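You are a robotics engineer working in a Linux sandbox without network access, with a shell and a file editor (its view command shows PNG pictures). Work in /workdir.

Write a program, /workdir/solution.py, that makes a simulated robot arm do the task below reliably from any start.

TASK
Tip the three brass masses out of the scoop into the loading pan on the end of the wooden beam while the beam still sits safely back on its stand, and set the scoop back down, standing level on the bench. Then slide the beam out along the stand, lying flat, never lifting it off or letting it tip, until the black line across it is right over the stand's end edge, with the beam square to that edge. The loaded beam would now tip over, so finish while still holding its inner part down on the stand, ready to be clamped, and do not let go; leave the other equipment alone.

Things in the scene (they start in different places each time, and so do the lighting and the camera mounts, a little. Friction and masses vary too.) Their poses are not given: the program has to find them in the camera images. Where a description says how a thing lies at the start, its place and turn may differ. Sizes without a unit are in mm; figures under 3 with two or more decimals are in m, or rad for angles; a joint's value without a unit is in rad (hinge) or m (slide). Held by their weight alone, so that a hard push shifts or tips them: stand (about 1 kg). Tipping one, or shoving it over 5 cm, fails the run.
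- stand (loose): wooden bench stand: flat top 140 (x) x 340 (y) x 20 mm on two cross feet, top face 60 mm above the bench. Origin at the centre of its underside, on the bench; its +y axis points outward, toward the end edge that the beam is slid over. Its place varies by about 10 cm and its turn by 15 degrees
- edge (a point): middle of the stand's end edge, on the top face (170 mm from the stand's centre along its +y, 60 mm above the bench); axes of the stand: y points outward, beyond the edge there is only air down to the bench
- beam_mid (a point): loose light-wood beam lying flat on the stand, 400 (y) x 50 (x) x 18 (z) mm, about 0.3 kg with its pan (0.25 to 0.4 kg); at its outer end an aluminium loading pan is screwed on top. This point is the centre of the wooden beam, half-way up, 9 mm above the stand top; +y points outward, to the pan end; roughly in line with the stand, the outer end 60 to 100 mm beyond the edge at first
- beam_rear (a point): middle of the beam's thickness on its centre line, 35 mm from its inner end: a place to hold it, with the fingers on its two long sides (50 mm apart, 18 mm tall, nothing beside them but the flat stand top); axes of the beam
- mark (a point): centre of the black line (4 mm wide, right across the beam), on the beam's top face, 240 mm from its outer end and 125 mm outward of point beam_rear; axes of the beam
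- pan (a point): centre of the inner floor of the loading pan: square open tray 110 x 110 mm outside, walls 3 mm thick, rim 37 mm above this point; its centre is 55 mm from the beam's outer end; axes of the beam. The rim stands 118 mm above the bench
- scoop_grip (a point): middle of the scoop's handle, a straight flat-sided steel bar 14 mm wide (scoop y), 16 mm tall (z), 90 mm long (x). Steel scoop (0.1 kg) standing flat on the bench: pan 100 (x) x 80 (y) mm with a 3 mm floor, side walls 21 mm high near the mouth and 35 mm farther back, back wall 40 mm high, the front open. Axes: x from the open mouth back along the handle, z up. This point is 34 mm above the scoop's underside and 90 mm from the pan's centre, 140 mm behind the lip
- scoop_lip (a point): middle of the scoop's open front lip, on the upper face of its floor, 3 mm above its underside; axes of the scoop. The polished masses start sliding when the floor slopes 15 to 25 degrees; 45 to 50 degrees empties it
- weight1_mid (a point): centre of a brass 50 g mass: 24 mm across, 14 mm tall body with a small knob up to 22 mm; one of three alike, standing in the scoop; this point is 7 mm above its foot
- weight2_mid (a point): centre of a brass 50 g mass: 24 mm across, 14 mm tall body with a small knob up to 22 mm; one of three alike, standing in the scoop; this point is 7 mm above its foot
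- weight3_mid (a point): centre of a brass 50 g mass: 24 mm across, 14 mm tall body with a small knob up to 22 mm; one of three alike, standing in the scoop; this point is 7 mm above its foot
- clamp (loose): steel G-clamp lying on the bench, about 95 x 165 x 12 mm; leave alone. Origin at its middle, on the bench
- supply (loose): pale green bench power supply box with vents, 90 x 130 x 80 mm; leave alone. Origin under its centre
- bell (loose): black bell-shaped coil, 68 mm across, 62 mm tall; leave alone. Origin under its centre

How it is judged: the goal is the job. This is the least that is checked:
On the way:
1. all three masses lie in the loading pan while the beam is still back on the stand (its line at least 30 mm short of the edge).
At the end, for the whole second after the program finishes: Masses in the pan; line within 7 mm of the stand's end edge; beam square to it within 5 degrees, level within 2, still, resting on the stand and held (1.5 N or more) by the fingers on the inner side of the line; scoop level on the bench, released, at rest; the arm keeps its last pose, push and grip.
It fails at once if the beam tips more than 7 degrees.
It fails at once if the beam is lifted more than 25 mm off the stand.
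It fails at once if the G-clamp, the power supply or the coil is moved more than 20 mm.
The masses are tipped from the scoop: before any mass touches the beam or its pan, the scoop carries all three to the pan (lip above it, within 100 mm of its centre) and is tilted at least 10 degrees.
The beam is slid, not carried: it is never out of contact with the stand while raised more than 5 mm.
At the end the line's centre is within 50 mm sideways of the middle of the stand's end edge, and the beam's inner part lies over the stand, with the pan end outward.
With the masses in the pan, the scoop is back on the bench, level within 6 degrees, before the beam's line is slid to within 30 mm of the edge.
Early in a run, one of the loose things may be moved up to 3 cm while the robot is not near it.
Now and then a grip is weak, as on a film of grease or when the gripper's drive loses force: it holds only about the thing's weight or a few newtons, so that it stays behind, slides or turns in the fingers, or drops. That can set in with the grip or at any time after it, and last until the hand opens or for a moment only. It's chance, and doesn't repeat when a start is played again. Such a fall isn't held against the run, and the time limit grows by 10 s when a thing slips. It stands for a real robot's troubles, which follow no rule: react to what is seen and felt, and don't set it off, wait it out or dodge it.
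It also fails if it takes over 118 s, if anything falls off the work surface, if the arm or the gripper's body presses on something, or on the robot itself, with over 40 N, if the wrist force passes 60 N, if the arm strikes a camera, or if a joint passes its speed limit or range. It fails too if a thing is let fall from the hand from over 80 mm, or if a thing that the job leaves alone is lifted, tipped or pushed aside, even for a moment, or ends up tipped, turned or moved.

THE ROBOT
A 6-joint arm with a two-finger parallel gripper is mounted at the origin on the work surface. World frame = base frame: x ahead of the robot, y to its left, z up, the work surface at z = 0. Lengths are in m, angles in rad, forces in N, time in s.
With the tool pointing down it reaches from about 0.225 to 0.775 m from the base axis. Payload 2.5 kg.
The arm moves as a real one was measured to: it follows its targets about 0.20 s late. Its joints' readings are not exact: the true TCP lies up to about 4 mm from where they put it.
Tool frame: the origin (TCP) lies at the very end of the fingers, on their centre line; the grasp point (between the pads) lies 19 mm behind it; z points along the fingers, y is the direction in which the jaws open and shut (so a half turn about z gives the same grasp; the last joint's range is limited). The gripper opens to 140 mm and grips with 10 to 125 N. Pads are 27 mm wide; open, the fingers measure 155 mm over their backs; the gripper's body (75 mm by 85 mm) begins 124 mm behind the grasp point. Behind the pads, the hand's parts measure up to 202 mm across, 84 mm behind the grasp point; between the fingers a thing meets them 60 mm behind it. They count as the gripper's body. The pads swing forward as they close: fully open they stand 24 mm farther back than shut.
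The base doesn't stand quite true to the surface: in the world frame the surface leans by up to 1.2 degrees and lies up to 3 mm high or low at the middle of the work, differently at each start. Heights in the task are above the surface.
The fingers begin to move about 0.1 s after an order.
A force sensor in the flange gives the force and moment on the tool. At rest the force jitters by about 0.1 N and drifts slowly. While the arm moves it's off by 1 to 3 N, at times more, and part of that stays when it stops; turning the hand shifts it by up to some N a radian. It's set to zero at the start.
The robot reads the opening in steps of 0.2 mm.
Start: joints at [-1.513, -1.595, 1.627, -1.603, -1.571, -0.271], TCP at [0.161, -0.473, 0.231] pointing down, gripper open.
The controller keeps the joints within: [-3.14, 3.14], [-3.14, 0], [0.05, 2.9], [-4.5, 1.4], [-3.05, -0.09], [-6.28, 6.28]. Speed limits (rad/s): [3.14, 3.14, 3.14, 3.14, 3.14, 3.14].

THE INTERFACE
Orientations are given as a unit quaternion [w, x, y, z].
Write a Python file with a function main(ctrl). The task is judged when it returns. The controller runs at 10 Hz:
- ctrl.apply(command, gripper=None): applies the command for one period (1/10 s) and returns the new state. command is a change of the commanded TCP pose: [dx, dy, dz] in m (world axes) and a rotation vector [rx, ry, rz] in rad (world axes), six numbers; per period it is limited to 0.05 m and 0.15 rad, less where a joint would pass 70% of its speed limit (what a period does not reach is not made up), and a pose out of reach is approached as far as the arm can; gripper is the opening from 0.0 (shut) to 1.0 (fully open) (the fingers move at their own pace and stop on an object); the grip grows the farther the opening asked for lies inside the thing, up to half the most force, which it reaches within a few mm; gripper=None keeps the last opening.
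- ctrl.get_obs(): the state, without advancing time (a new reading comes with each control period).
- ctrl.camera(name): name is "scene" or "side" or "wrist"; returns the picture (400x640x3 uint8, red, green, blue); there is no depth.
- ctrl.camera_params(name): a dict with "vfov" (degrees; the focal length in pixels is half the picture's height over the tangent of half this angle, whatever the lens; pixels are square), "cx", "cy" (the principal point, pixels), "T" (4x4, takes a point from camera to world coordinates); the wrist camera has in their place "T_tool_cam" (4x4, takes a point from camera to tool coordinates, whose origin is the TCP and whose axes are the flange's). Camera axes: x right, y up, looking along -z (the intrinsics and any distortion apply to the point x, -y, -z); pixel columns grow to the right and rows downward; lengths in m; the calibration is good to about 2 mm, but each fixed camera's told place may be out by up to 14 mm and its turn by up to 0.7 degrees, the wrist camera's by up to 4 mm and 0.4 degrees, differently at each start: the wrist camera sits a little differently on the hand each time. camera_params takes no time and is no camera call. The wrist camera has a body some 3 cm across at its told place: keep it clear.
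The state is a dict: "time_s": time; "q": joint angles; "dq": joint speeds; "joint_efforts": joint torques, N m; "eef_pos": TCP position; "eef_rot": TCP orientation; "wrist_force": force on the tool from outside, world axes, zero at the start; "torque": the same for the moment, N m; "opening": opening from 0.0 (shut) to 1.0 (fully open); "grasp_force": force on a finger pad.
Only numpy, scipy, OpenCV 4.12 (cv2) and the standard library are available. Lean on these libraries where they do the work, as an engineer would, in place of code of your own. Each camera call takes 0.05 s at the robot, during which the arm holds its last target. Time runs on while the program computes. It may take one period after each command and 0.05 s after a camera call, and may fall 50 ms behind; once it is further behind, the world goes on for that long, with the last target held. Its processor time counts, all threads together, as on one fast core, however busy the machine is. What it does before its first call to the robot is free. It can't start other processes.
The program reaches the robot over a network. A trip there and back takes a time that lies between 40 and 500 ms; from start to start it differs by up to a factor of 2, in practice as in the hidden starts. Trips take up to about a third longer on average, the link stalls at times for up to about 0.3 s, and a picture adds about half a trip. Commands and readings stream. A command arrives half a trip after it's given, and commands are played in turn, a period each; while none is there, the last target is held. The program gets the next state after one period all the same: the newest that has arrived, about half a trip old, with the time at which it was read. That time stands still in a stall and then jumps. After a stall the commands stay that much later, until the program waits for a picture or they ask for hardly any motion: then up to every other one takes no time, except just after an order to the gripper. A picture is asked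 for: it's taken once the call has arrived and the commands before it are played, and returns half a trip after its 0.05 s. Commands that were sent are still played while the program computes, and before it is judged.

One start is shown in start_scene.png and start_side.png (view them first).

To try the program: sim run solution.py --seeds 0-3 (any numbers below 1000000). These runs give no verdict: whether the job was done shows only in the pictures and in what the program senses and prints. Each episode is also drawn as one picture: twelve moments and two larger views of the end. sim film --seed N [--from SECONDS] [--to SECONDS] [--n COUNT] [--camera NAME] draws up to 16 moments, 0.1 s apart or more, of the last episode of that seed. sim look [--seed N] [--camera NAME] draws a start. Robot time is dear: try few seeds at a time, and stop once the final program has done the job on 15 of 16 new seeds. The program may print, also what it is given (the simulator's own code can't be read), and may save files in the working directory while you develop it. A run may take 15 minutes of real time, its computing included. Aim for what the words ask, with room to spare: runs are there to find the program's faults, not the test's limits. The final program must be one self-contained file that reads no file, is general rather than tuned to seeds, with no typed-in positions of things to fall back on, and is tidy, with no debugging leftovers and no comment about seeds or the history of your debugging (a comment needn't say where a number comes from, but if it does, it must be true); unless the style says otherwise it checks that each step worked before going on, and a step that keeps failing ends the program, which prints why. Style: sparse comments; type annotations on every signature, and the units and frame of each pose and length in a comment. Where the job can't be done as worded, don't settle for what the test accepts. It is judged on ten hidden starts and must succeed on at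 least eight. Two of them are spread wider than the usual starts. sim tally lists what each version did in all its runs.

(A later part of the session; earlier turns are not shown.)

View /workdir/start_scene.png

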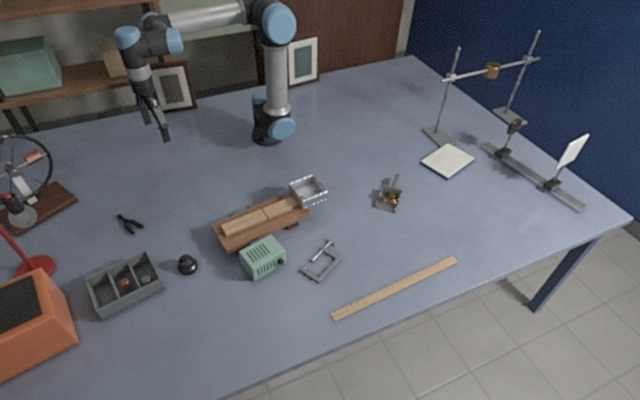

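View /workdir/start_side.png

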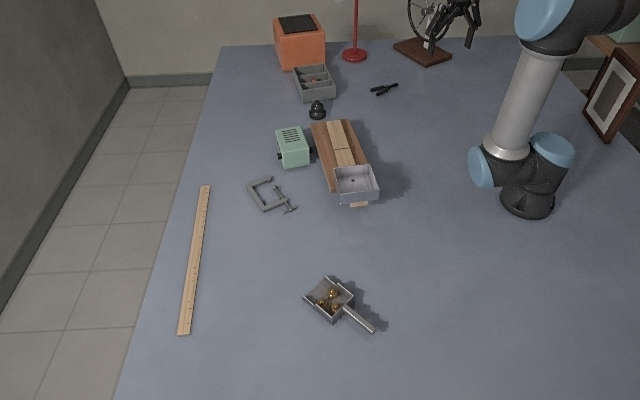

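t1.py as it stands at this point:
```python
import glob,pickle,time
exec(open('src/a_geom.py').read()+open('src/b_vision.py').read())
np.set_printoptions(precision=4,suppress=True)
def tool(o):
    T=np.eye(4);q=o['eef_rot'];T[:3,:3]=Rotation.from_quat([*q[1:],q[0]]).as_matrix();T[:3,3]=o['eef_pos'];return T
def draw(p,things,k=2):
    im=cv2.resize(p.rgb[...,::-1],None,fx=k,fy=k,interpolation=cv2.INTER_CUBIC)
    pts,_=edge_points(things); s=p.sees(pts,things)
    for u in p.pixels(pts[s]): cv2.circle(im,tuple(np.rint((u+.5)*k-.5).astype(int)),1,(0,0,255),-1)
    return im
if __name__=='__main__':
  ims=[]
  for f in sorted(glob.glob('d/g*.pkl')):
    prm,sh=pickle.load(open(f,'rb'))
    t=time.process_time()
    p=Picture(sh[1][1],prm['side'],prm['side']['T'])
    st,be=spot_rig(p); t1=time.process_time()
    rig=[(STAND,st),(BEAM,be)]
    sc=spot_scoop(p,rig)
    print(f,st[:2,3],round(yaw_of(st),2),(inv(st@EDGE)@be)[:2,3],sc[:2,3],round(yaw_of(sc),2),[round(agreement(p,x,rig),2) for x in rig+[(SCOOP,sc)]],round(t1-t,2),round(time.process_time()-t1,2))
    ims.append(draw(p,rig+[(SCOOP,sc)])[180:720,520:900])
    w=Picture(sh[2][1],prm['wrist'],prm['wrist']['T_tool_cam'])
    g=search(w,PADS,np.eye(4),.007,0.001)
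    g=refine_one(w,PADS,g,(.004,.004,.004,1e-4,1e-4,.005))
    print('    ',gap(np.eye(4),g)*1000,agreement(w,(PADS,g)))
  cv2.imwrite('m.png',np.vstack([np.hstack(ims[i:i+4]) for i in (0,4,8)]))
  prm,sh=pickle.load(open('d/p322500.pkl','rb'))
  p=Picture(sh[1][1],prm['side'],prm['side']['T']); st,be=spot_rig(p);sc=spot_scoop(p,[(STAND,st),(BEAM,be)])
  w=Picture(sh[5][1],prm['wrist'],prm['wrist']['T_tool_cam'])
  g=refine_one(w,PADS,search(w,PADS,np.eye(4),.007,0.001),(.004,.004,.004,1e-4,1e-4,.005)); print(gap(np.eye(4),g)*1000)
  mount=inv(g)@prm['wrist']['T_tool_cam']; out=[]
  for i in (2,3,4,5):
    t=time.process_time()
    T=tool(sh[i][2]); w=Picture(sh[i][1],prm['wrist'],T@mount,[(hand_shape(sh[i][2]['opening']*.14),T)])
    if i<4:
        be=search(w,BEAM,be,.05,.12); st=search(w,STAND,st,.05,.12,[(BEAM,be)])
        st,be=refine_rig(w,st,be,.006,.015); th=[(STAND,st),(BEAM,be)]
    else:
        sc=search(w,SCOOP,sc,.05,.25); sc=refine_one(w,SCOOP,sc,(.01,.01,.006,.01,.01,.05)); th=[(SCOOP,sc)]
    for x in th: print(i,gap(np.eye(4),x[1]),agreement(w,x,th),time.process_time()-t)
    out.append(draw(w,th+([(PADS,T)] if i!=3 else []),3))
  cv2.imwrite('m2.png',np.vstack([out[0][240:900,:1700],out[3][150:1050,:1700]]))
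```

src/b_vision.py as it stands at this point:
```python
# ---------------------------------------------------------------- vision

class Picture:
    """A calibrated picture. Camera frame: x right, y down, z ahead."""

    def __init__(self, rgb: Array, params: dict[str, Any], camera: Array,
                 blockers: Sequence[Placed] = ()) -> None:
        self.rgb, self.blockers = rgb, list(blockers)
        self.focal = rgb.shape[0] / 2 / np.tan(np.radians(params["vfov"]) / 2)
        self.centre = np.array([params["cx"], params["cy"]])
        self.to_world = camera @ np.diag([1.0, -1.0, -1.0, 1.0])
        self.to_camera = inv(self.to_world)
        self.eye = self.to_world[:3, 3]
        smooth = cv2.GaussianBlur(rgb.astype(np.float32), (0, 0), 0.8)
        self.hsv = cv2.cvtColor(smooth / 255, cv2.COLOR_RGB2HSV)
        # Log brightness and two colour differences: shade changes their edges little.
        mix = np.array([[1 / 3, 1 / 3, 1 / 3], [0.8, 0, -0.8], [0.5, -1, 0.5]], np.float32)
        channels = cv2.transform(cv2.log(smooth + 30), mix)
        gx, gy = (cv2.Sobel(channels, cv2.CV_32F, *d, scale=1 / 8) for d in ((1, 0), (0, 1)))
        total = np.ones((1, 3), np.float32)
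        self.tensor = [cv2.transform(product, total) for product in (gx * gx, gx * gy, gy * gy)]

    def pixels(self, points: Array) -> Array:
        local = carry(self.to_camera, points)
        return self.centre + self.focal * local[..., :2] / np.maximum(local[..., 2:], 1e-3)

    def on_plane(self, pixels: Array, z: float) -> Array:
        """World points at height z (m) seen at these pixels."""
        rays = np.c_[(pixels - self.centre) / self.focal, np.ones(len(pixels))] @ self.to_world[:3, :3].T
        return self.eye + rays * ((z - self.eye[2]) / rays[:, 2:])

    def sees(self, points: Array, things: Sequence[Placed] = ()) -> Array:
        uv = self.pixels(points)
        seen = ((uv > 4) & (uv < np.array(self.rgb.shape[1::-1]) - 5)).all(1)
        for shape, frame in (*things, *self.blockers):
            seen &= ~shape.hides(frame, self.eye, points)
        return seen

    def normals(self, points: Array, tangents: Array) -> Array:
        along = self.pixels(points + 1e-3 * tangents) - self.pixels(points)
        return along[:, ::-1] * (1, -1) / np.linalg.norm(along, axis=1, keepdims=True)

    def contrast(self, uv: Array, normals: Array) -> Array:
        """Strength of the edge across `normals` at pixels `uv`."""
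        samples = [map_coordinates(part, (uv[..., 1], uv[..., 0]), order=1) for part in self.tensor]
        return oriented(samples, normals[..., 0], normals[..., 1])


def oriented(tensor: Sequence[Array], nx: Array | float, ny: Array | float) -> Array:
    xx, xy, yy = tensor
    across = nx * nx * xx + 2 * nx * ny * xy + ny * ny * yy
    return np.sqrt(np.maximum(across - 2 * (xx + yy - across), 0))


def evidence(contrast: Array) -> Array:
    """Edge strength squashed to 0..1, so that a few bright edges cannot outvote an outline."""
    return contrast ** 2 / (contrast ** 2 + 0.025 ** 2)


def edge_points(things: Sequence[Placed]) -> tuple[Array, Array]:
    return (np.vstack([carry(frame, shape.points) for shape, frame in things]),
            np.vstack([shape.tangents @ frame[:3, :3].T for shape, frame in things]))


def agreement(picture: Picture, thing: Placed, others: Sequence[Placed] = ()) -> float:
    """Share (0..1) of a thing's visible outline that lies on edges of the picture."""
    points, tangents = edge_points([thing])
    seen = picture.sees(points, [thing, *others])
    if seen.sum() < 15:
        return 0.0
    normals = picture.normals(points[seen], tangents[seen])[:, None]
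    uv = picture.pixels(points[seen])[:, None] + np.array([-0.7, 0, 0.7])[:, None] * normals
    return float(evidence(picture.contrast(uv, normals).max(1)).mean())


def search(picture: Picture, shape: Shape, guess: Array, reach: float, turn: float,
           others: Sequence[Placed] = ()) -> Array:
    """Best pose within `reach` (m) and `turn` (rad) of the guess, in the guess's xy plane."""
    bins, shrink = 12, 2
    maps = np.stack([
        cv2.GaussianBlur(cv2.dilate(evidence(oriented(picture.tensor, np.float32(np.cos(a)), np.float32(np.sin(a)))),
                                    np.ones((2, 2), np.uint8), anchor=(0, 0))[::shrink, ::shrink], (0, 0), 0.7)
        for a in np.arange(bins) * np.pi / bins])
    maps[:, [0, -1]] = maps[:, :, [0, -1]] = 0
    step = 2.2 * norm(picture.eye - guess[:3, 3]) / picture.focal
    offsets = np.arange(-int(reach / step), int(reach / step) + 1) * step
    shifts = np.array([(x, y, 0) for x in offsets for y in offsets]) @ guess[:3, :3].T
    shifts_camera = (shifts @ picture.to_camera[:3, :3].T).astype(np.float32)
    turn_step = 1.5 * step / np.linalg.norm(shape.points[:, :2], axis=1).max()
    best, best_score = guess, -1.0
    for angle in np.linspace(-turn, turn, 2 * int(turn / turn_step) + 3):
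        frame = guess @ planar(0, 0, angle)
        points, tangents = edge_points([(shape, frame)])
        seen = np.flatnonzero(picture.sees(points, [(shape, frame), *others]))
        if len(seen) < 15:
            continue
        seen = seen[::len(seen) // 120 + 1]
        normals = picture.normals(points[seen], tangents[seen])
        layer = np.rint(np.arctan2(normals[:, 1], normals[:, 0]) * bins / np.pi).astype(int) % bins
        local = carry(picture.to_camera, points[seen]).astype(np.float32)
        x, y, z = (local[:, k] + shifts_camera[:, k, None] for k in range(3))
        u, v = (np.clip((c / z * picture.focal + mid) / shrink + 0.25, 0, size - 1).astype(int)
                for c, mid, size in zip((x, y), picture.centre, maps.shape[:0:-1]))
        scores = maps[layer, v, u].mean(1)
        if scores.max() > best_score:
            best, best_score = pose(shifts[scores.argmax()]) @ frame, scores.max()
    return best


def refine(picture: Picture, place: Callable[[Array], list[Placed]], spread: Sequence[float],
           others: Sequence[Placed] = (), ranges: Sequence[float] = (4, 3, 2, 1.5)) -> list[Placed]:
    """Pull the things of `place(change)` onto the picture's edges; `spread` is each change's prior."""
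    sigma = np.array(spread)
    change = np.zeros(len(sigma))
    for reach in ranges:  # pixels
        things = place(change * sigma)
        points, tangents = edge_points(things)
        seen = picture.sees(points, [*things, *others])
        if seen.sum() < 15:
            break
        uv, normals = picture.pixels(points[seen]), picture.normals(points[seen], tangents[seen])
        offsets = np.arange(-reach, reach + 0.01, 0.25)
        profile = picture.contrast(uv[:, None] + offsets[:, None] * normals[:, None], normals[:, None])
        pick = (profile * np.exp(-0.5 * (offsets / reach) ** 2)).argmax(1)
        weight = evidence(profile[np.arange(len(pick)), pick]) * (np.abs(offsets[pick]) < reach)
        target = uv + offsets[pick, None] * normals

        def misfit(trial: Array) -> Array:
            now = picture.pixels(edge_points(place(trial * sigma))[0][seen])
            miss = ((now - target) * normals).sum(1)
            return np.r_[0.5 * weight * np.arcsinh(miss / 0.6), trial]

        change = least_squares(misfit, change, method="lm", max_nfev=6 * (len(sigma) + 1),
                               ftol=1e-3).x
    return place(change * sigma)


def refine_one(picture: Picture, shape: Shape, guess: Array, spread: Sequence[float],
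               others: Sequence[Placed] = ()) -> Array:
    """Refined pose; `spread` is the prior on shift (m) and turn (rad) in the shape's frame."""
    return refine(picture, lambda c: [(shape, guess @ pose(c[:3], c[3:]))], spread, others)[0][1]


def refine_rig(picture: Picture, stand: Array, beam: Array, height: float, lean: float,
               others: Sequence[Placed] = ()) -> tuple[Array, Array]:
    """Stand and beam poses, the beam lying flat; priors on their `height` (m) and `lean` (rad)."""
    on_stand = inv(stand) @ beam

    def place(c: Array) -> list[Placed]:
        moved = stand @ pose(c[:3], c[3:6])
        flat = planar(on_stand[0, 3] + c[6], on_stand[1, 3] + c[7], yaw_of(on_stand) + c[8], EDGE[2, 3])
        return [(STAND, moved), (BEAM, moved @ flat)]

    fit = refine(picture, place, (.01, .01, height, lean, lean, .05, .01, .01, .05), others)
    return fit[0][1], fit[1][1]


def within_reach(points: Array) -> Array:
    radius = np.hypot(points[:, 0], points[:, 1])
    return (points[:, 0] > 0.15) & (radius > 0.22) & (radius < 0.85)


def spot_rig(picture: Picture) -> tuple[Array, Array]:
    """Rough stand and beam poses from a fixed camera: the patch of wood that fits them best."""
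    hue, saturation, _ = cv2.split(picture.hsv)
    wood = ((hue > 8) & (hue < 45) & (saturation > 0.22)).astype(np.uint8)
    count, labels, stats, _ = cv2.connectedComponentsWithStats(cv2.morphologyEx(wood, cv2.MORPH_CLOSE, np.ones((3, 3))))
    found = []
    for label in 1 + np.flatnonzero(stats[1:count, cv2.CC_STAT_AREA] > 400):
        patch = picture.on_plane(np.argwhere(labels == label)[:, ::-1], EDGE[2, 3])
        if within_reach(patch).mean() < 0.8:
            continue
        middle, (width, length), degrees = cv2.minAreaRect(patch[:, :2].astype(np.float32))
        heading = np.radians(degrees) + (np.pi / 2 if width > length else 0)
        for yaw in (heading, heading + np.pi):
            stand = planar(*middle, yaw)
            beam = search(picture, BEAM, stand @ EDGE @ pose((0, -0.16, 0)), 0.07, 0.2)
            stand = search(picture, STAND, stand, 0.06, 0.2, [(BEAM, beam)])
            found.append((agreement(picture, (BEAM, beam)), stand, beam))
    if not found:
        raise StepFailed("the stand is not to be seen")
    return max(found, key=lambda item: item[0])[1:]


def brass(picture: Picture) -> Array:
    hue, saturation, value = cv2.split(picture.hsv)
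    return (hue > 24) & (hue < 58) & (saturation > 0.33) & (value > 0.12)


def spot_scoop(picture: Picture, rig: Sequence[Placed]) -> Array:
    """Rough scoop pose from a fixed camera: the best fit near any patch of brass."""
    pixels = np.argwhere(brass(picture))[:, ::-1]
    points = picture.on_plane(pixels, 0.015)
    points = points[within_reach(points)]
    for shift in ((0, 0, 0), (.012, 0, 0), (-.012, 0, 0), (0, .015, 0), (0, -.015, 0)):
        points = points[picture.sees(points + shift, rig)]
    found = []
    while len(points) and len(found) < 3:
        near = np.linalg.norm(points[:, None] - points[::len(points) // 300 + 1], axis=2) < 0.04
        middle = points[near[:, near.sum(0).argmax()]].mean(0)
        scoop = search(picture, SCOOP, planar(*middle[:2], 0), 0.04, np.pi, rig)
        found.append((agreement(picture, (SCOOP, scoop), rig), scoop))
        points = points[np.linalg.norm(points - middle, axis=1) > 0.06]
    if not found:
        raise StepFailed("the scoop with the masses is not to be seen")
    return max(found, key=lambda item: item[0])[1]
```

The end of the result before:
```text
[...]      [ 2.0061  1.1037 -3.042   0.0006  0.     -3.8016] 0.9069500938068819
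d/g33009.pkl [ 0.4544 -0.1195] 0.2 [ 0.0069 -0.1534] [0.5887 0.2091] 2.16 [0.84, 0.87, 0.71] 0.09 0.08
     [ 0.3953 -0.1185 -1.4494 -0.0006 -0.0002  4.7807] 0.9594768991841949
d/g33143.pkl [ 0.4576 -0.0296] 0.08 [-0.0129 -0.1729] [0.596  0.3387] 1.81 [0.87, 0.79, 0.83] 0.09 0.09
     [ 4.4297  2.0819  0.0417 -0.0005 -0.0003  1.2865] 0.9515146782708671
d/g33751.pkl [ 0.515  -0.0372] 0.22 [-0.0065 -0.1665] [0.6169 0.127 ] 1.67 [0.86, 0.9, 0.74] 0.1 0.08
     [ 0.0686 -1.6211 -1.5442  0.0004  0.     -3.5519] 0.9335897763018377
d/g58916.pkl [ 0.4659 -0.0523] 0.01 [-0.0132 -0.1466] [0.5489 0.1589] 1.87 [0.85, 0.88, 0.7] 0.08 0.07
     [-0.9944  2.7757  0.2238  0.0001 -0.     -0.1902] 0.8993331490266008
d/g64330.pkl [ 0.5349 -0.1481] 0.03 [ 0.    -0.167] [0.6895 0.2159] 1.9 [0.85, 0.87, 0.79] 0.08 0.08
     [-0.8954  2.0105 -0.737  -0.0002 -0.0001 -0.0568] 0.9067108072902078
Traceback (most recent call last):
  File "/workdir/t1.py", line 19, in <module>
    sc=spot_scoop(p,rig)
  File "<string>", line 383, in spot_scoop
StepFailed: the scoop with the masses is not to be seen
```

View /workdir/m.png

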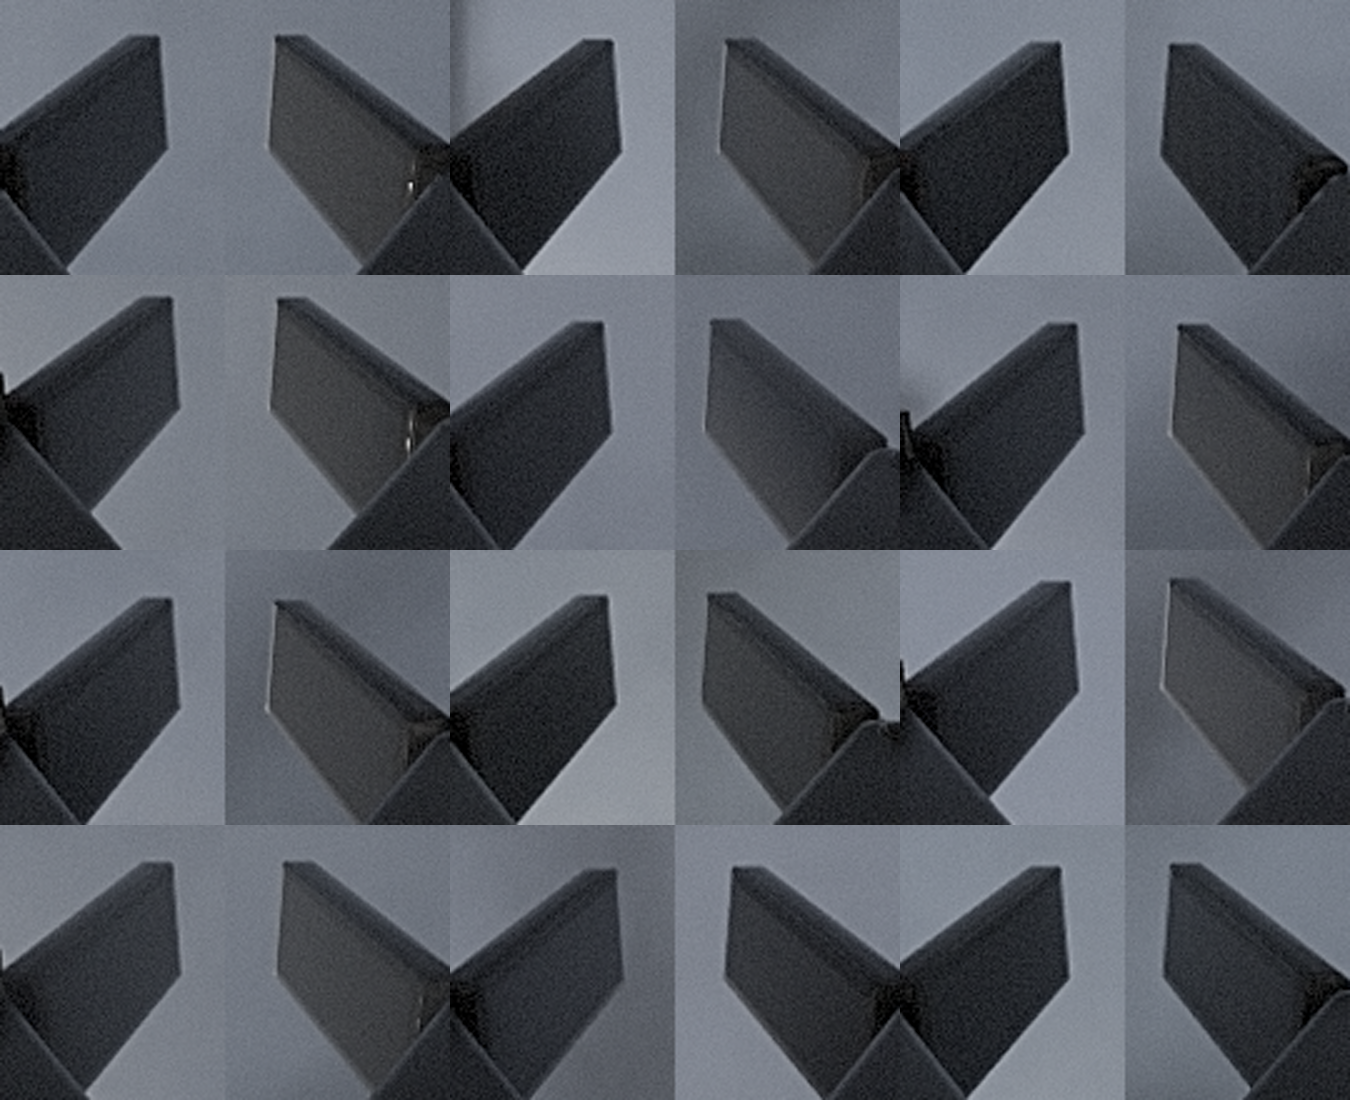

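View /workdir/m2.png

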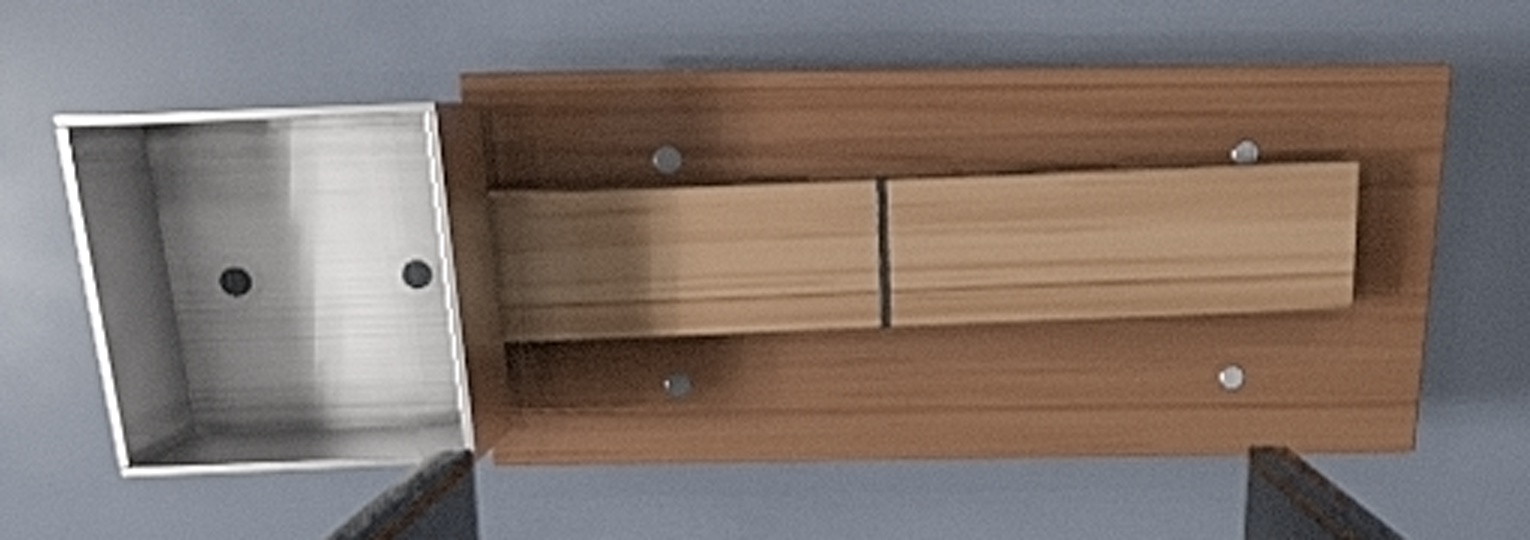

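```bash
cd /workdir; python3 - <<'E'
s=open('src/b_vision.py').read()
s=s.replace('''        self.hsv = cv2.cvtColor(smooth / 255, cv2.COLOR_RGB2HSV)
''','')
s=s.replace('''        channels = cv2.transform(cv2.log(smooth + 30), mix)
''','''        channels = cv2.transform(cv2.log(smooth + 30), mix)
        self.warmth = channels[..., 1]  # red over blue: high on wood and brass, low on the bench
''')
s=s.replace('''    hue, saturation, _ = cv2.split(picture.hsv)
    wood = ((hue > 8) & (hue < 45) & (saturation > 0.22)).astype(np.uint8)
''','''    wood = (picture.warmth > 0.12).astype(np.uint8)
''')
s=s.replace('''def brass(picture: Picture) -> Array:
    hue, saturation, value = cv2.split(picture.hsv)
    return (hue > 24) & (hue < 58) & (saturation > 0.33) & (value > 0.12)


''','')
s=s.replace("np.argwhere(brass(picture))","np.argwhere(picture.warmth > 0.12)")
open('src/b_vision.py','w').write(s)
s=open('t1.py').read()
s=s.replace("    ims.append(","    u=p.pixels(sc[:3,3]).astype(int); print('    warm',np.percentile(p.warmth[u[1]-15:u[1]+15,u[0]-15:u[0]+15],[10,50,90,97,100]),np.percentile(p.warmth[250:,200:600],[1,50,95]))\n    ims.append(")
open('t1.py','w').write(s)
E
python3 t1.py
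```

```text
d/g22643.pkl [ 0.5696 -0.0411] 0.06 [-0.0066 -0.1666] [0.6174 0.1878] 2.29 [0.89, 0.86, 0.83] 0.09 0.08
    warm [-0.0594  0.0438  0.23    0.2874  0.3588] [-0.0688 -0.0629 -0.0476]
     [ 2.4959  0.5626 -3.7808 -0.0002 -0.0004  0.1078] 0.9533525361101335
d/g32682.pkl [ 0.4508 -0.2542] 0.14 [-0.0148 -0.1674] [0.6406 0.2525] 2.51 [0.85, 0.82, 0.7] 0.08 0.09
    warm [-0.0385  0.0641  0.2557  0.3139  0.3668] [-0.0783 -0.0719 -0.0663]
     [ 2.0061  1.1037 -3.042   0.0006  0.     -3.8016] 0.9069500938068819
d/g33009.pkl [ 0.4522 -0.111 ] 0.19 [ 0.0068 -0.16  ] [0.5918 0.2118] 2.23 [0.84, 0.87, 0.72] 0.08 0.08
    warm [-0.0649  0.0098  0.1578  0.2292  0.2804] [-0.0656 -0.0601 -0.0524]
     [ 0.3953 -0.1185 -1.4494 -0.0006 -0.0002  4.7807] 0.9594768991841949
d/g33143.pkl [ 0.458  -0.0306] 0.08 [-0.0129 -0.1729] [0.5959 0.3391] 1.81 [0.87, 0.81, 0.84] 0.2 0.14
    warm [-0.0023  0.0941  0.282   0.3257  0.3861] [-0.0742 -0.0646 -0.0569]
     [ 4.4297  2.0819  0.0417 -0.0005 -0.0003  1.2865] 0.9515146782708671
d/g33751.pkl [ 0.5159 -0.0391] 0.23 [-0.0065 -0.1665] [0.6151 0.1272] 1.67 [0.87, 0.9, 0.76] 0.1 0.09
    warm [-0.0684  0.0026  0.2028  0.2771  0.3463] [-0.0719 -0.066  -0.0614]
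     [ 0.0686 -1.6211 -1.5442  0.0004  0.     -3.5519] 0.9335897763018377
d/g58916.pkl [ 0.4658 -0.0462] 0.01 [-0.0132 -0.1534] [0.5515 0.1608] 1.94 [0.85, 0.88, 0.7] 0.08 0.09
    warm [-0.0487  0.0218  0.1496  0.2087  0.2642] [-0.0642 -0.0603 -0.0512]
     [-0.9944  2.7757  0.2238  0.0001 -0.     -0.1902] 0.8993331490266008
d/g64330.pkl [ 0.5345 -0.1389] 0.03 [ 0.     -0.1742] [0.6902 0.2152] 1.9 [0.85, 0.88, 0.78] 0.09 0.13
    warm [-0.038   0.0514  0.2863  0.3312  0.3691] [-0.0521 -0.048  -0.0396]
     [-0.8954  2.0105 -0.737  -0.0002 -0.0001 -0.0568] 0.9067108072902078
d/g67615.pkl [ 0.4795 -0.1189] 0.04 [-0.     -0.1883] [0.6229 0.2666] 2.05 [0.84, 0.86, 0.69] 0.08 0.09
    warm [-0.0598  0.0065  0.1529  0.2001  0.2524] [-0.0705 -0.0636 -0.0573]
     [-0.6449 -1.5362  1.0055  0.0007 -0.     -0.3177] 0.9497189538303689
d/g76870.pkl [ 0.4444 -0.0295] 0.03 [ 0.     -0.1729] [0.6378 0.1957] 1.8 [0.85, 0.86, 0.76] 0.1 0.09
    warm [-0.0512  0.0318  0.1985  0.2526  0.3081] [-0.0668 -0.0599 -0.0528]
     [ 2.9415  1.3256  1.6126  0.0011  0.0001 -5.5593] 0.8799866127197747
d/g78228.pkl [ 0.5736 -0.1664] 0.21 [ 0.007  -0.1603] [0.6854 0.1452] 1.94 [0.84, 0.76, 0.63] 0.08 0.13
    warm [-0.0555  0.0087  0.1761  0.2218  0.2757] [-0.0605 -0.0557 -0.0477]
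     [ 1.6511  2.8746 -2.0699 -0.     -0.0003  1.0107] 0.9465744391415987
d/g8970.pkl [ 0.5975 -0.235 ] 0.09 [ 0.0073 -0.1603] [0.5845 0.2679] 2.39 [0.85, 0.86, 0.79] 0.08 0.13
    warm [-0.0555  0.0679  0.2551  0.3186  0.4309] [-0.0614 -0.0552 -0.0505]
     [ 1.311   1.9675 -3.9164  0.0006  0.0001 -1.8364] 0.9337869448191634
d/g98293.pkl [ 0.5762 -0.0566] 0.06 [-0.0065 -0.1535] [0.6037 0.3167] 2.17 [0.86, 0.88, 0.8] 0.09 0.1
    warm [-0.0269  0.0758  0.2462  0.3043  0.3566] [-0.0781 -0.0743 -0.068 ]
     [ 1.0396  0.1451 -1.8559  0.0002 -0.0001 -0.4878] 0.9596676798732121
[-0.5573  1.9497 -2.0917  0.001  -0.0002 -6.1935]
2 [ 0.4509 -0.195  -0.0007  0.0155 -0.0086  0.0046] 0.9258956708622529 0.1406236999999999
2 [ 0.459  -0.1693  0.0598  0.0154 -0.0088  0.0315] 0.9608903044463123 0.14206569999999985
3 [ 0.4512 -0.197  -0.0007  0.014  -0.0066  0.0042] 0.9532343038187882 0.16238896900000022
3 [ 0.4594 -0.1725  0.0597  0.0139 -0.0068  0.031 ] 0.9739512798424764 0.163814189
4 [ 0.6545  0.2243  0.0021 -0.0003  0.      1.821 ] 0.8446239316378459 0.08656021000000003
5 [ 0.6556  0.2241  0.0055 -0.0035 -0.003   1.8204] 0.9252784143585173 0.14984191000000013
```

View /workdir/m.png

View /workdir/m2.png

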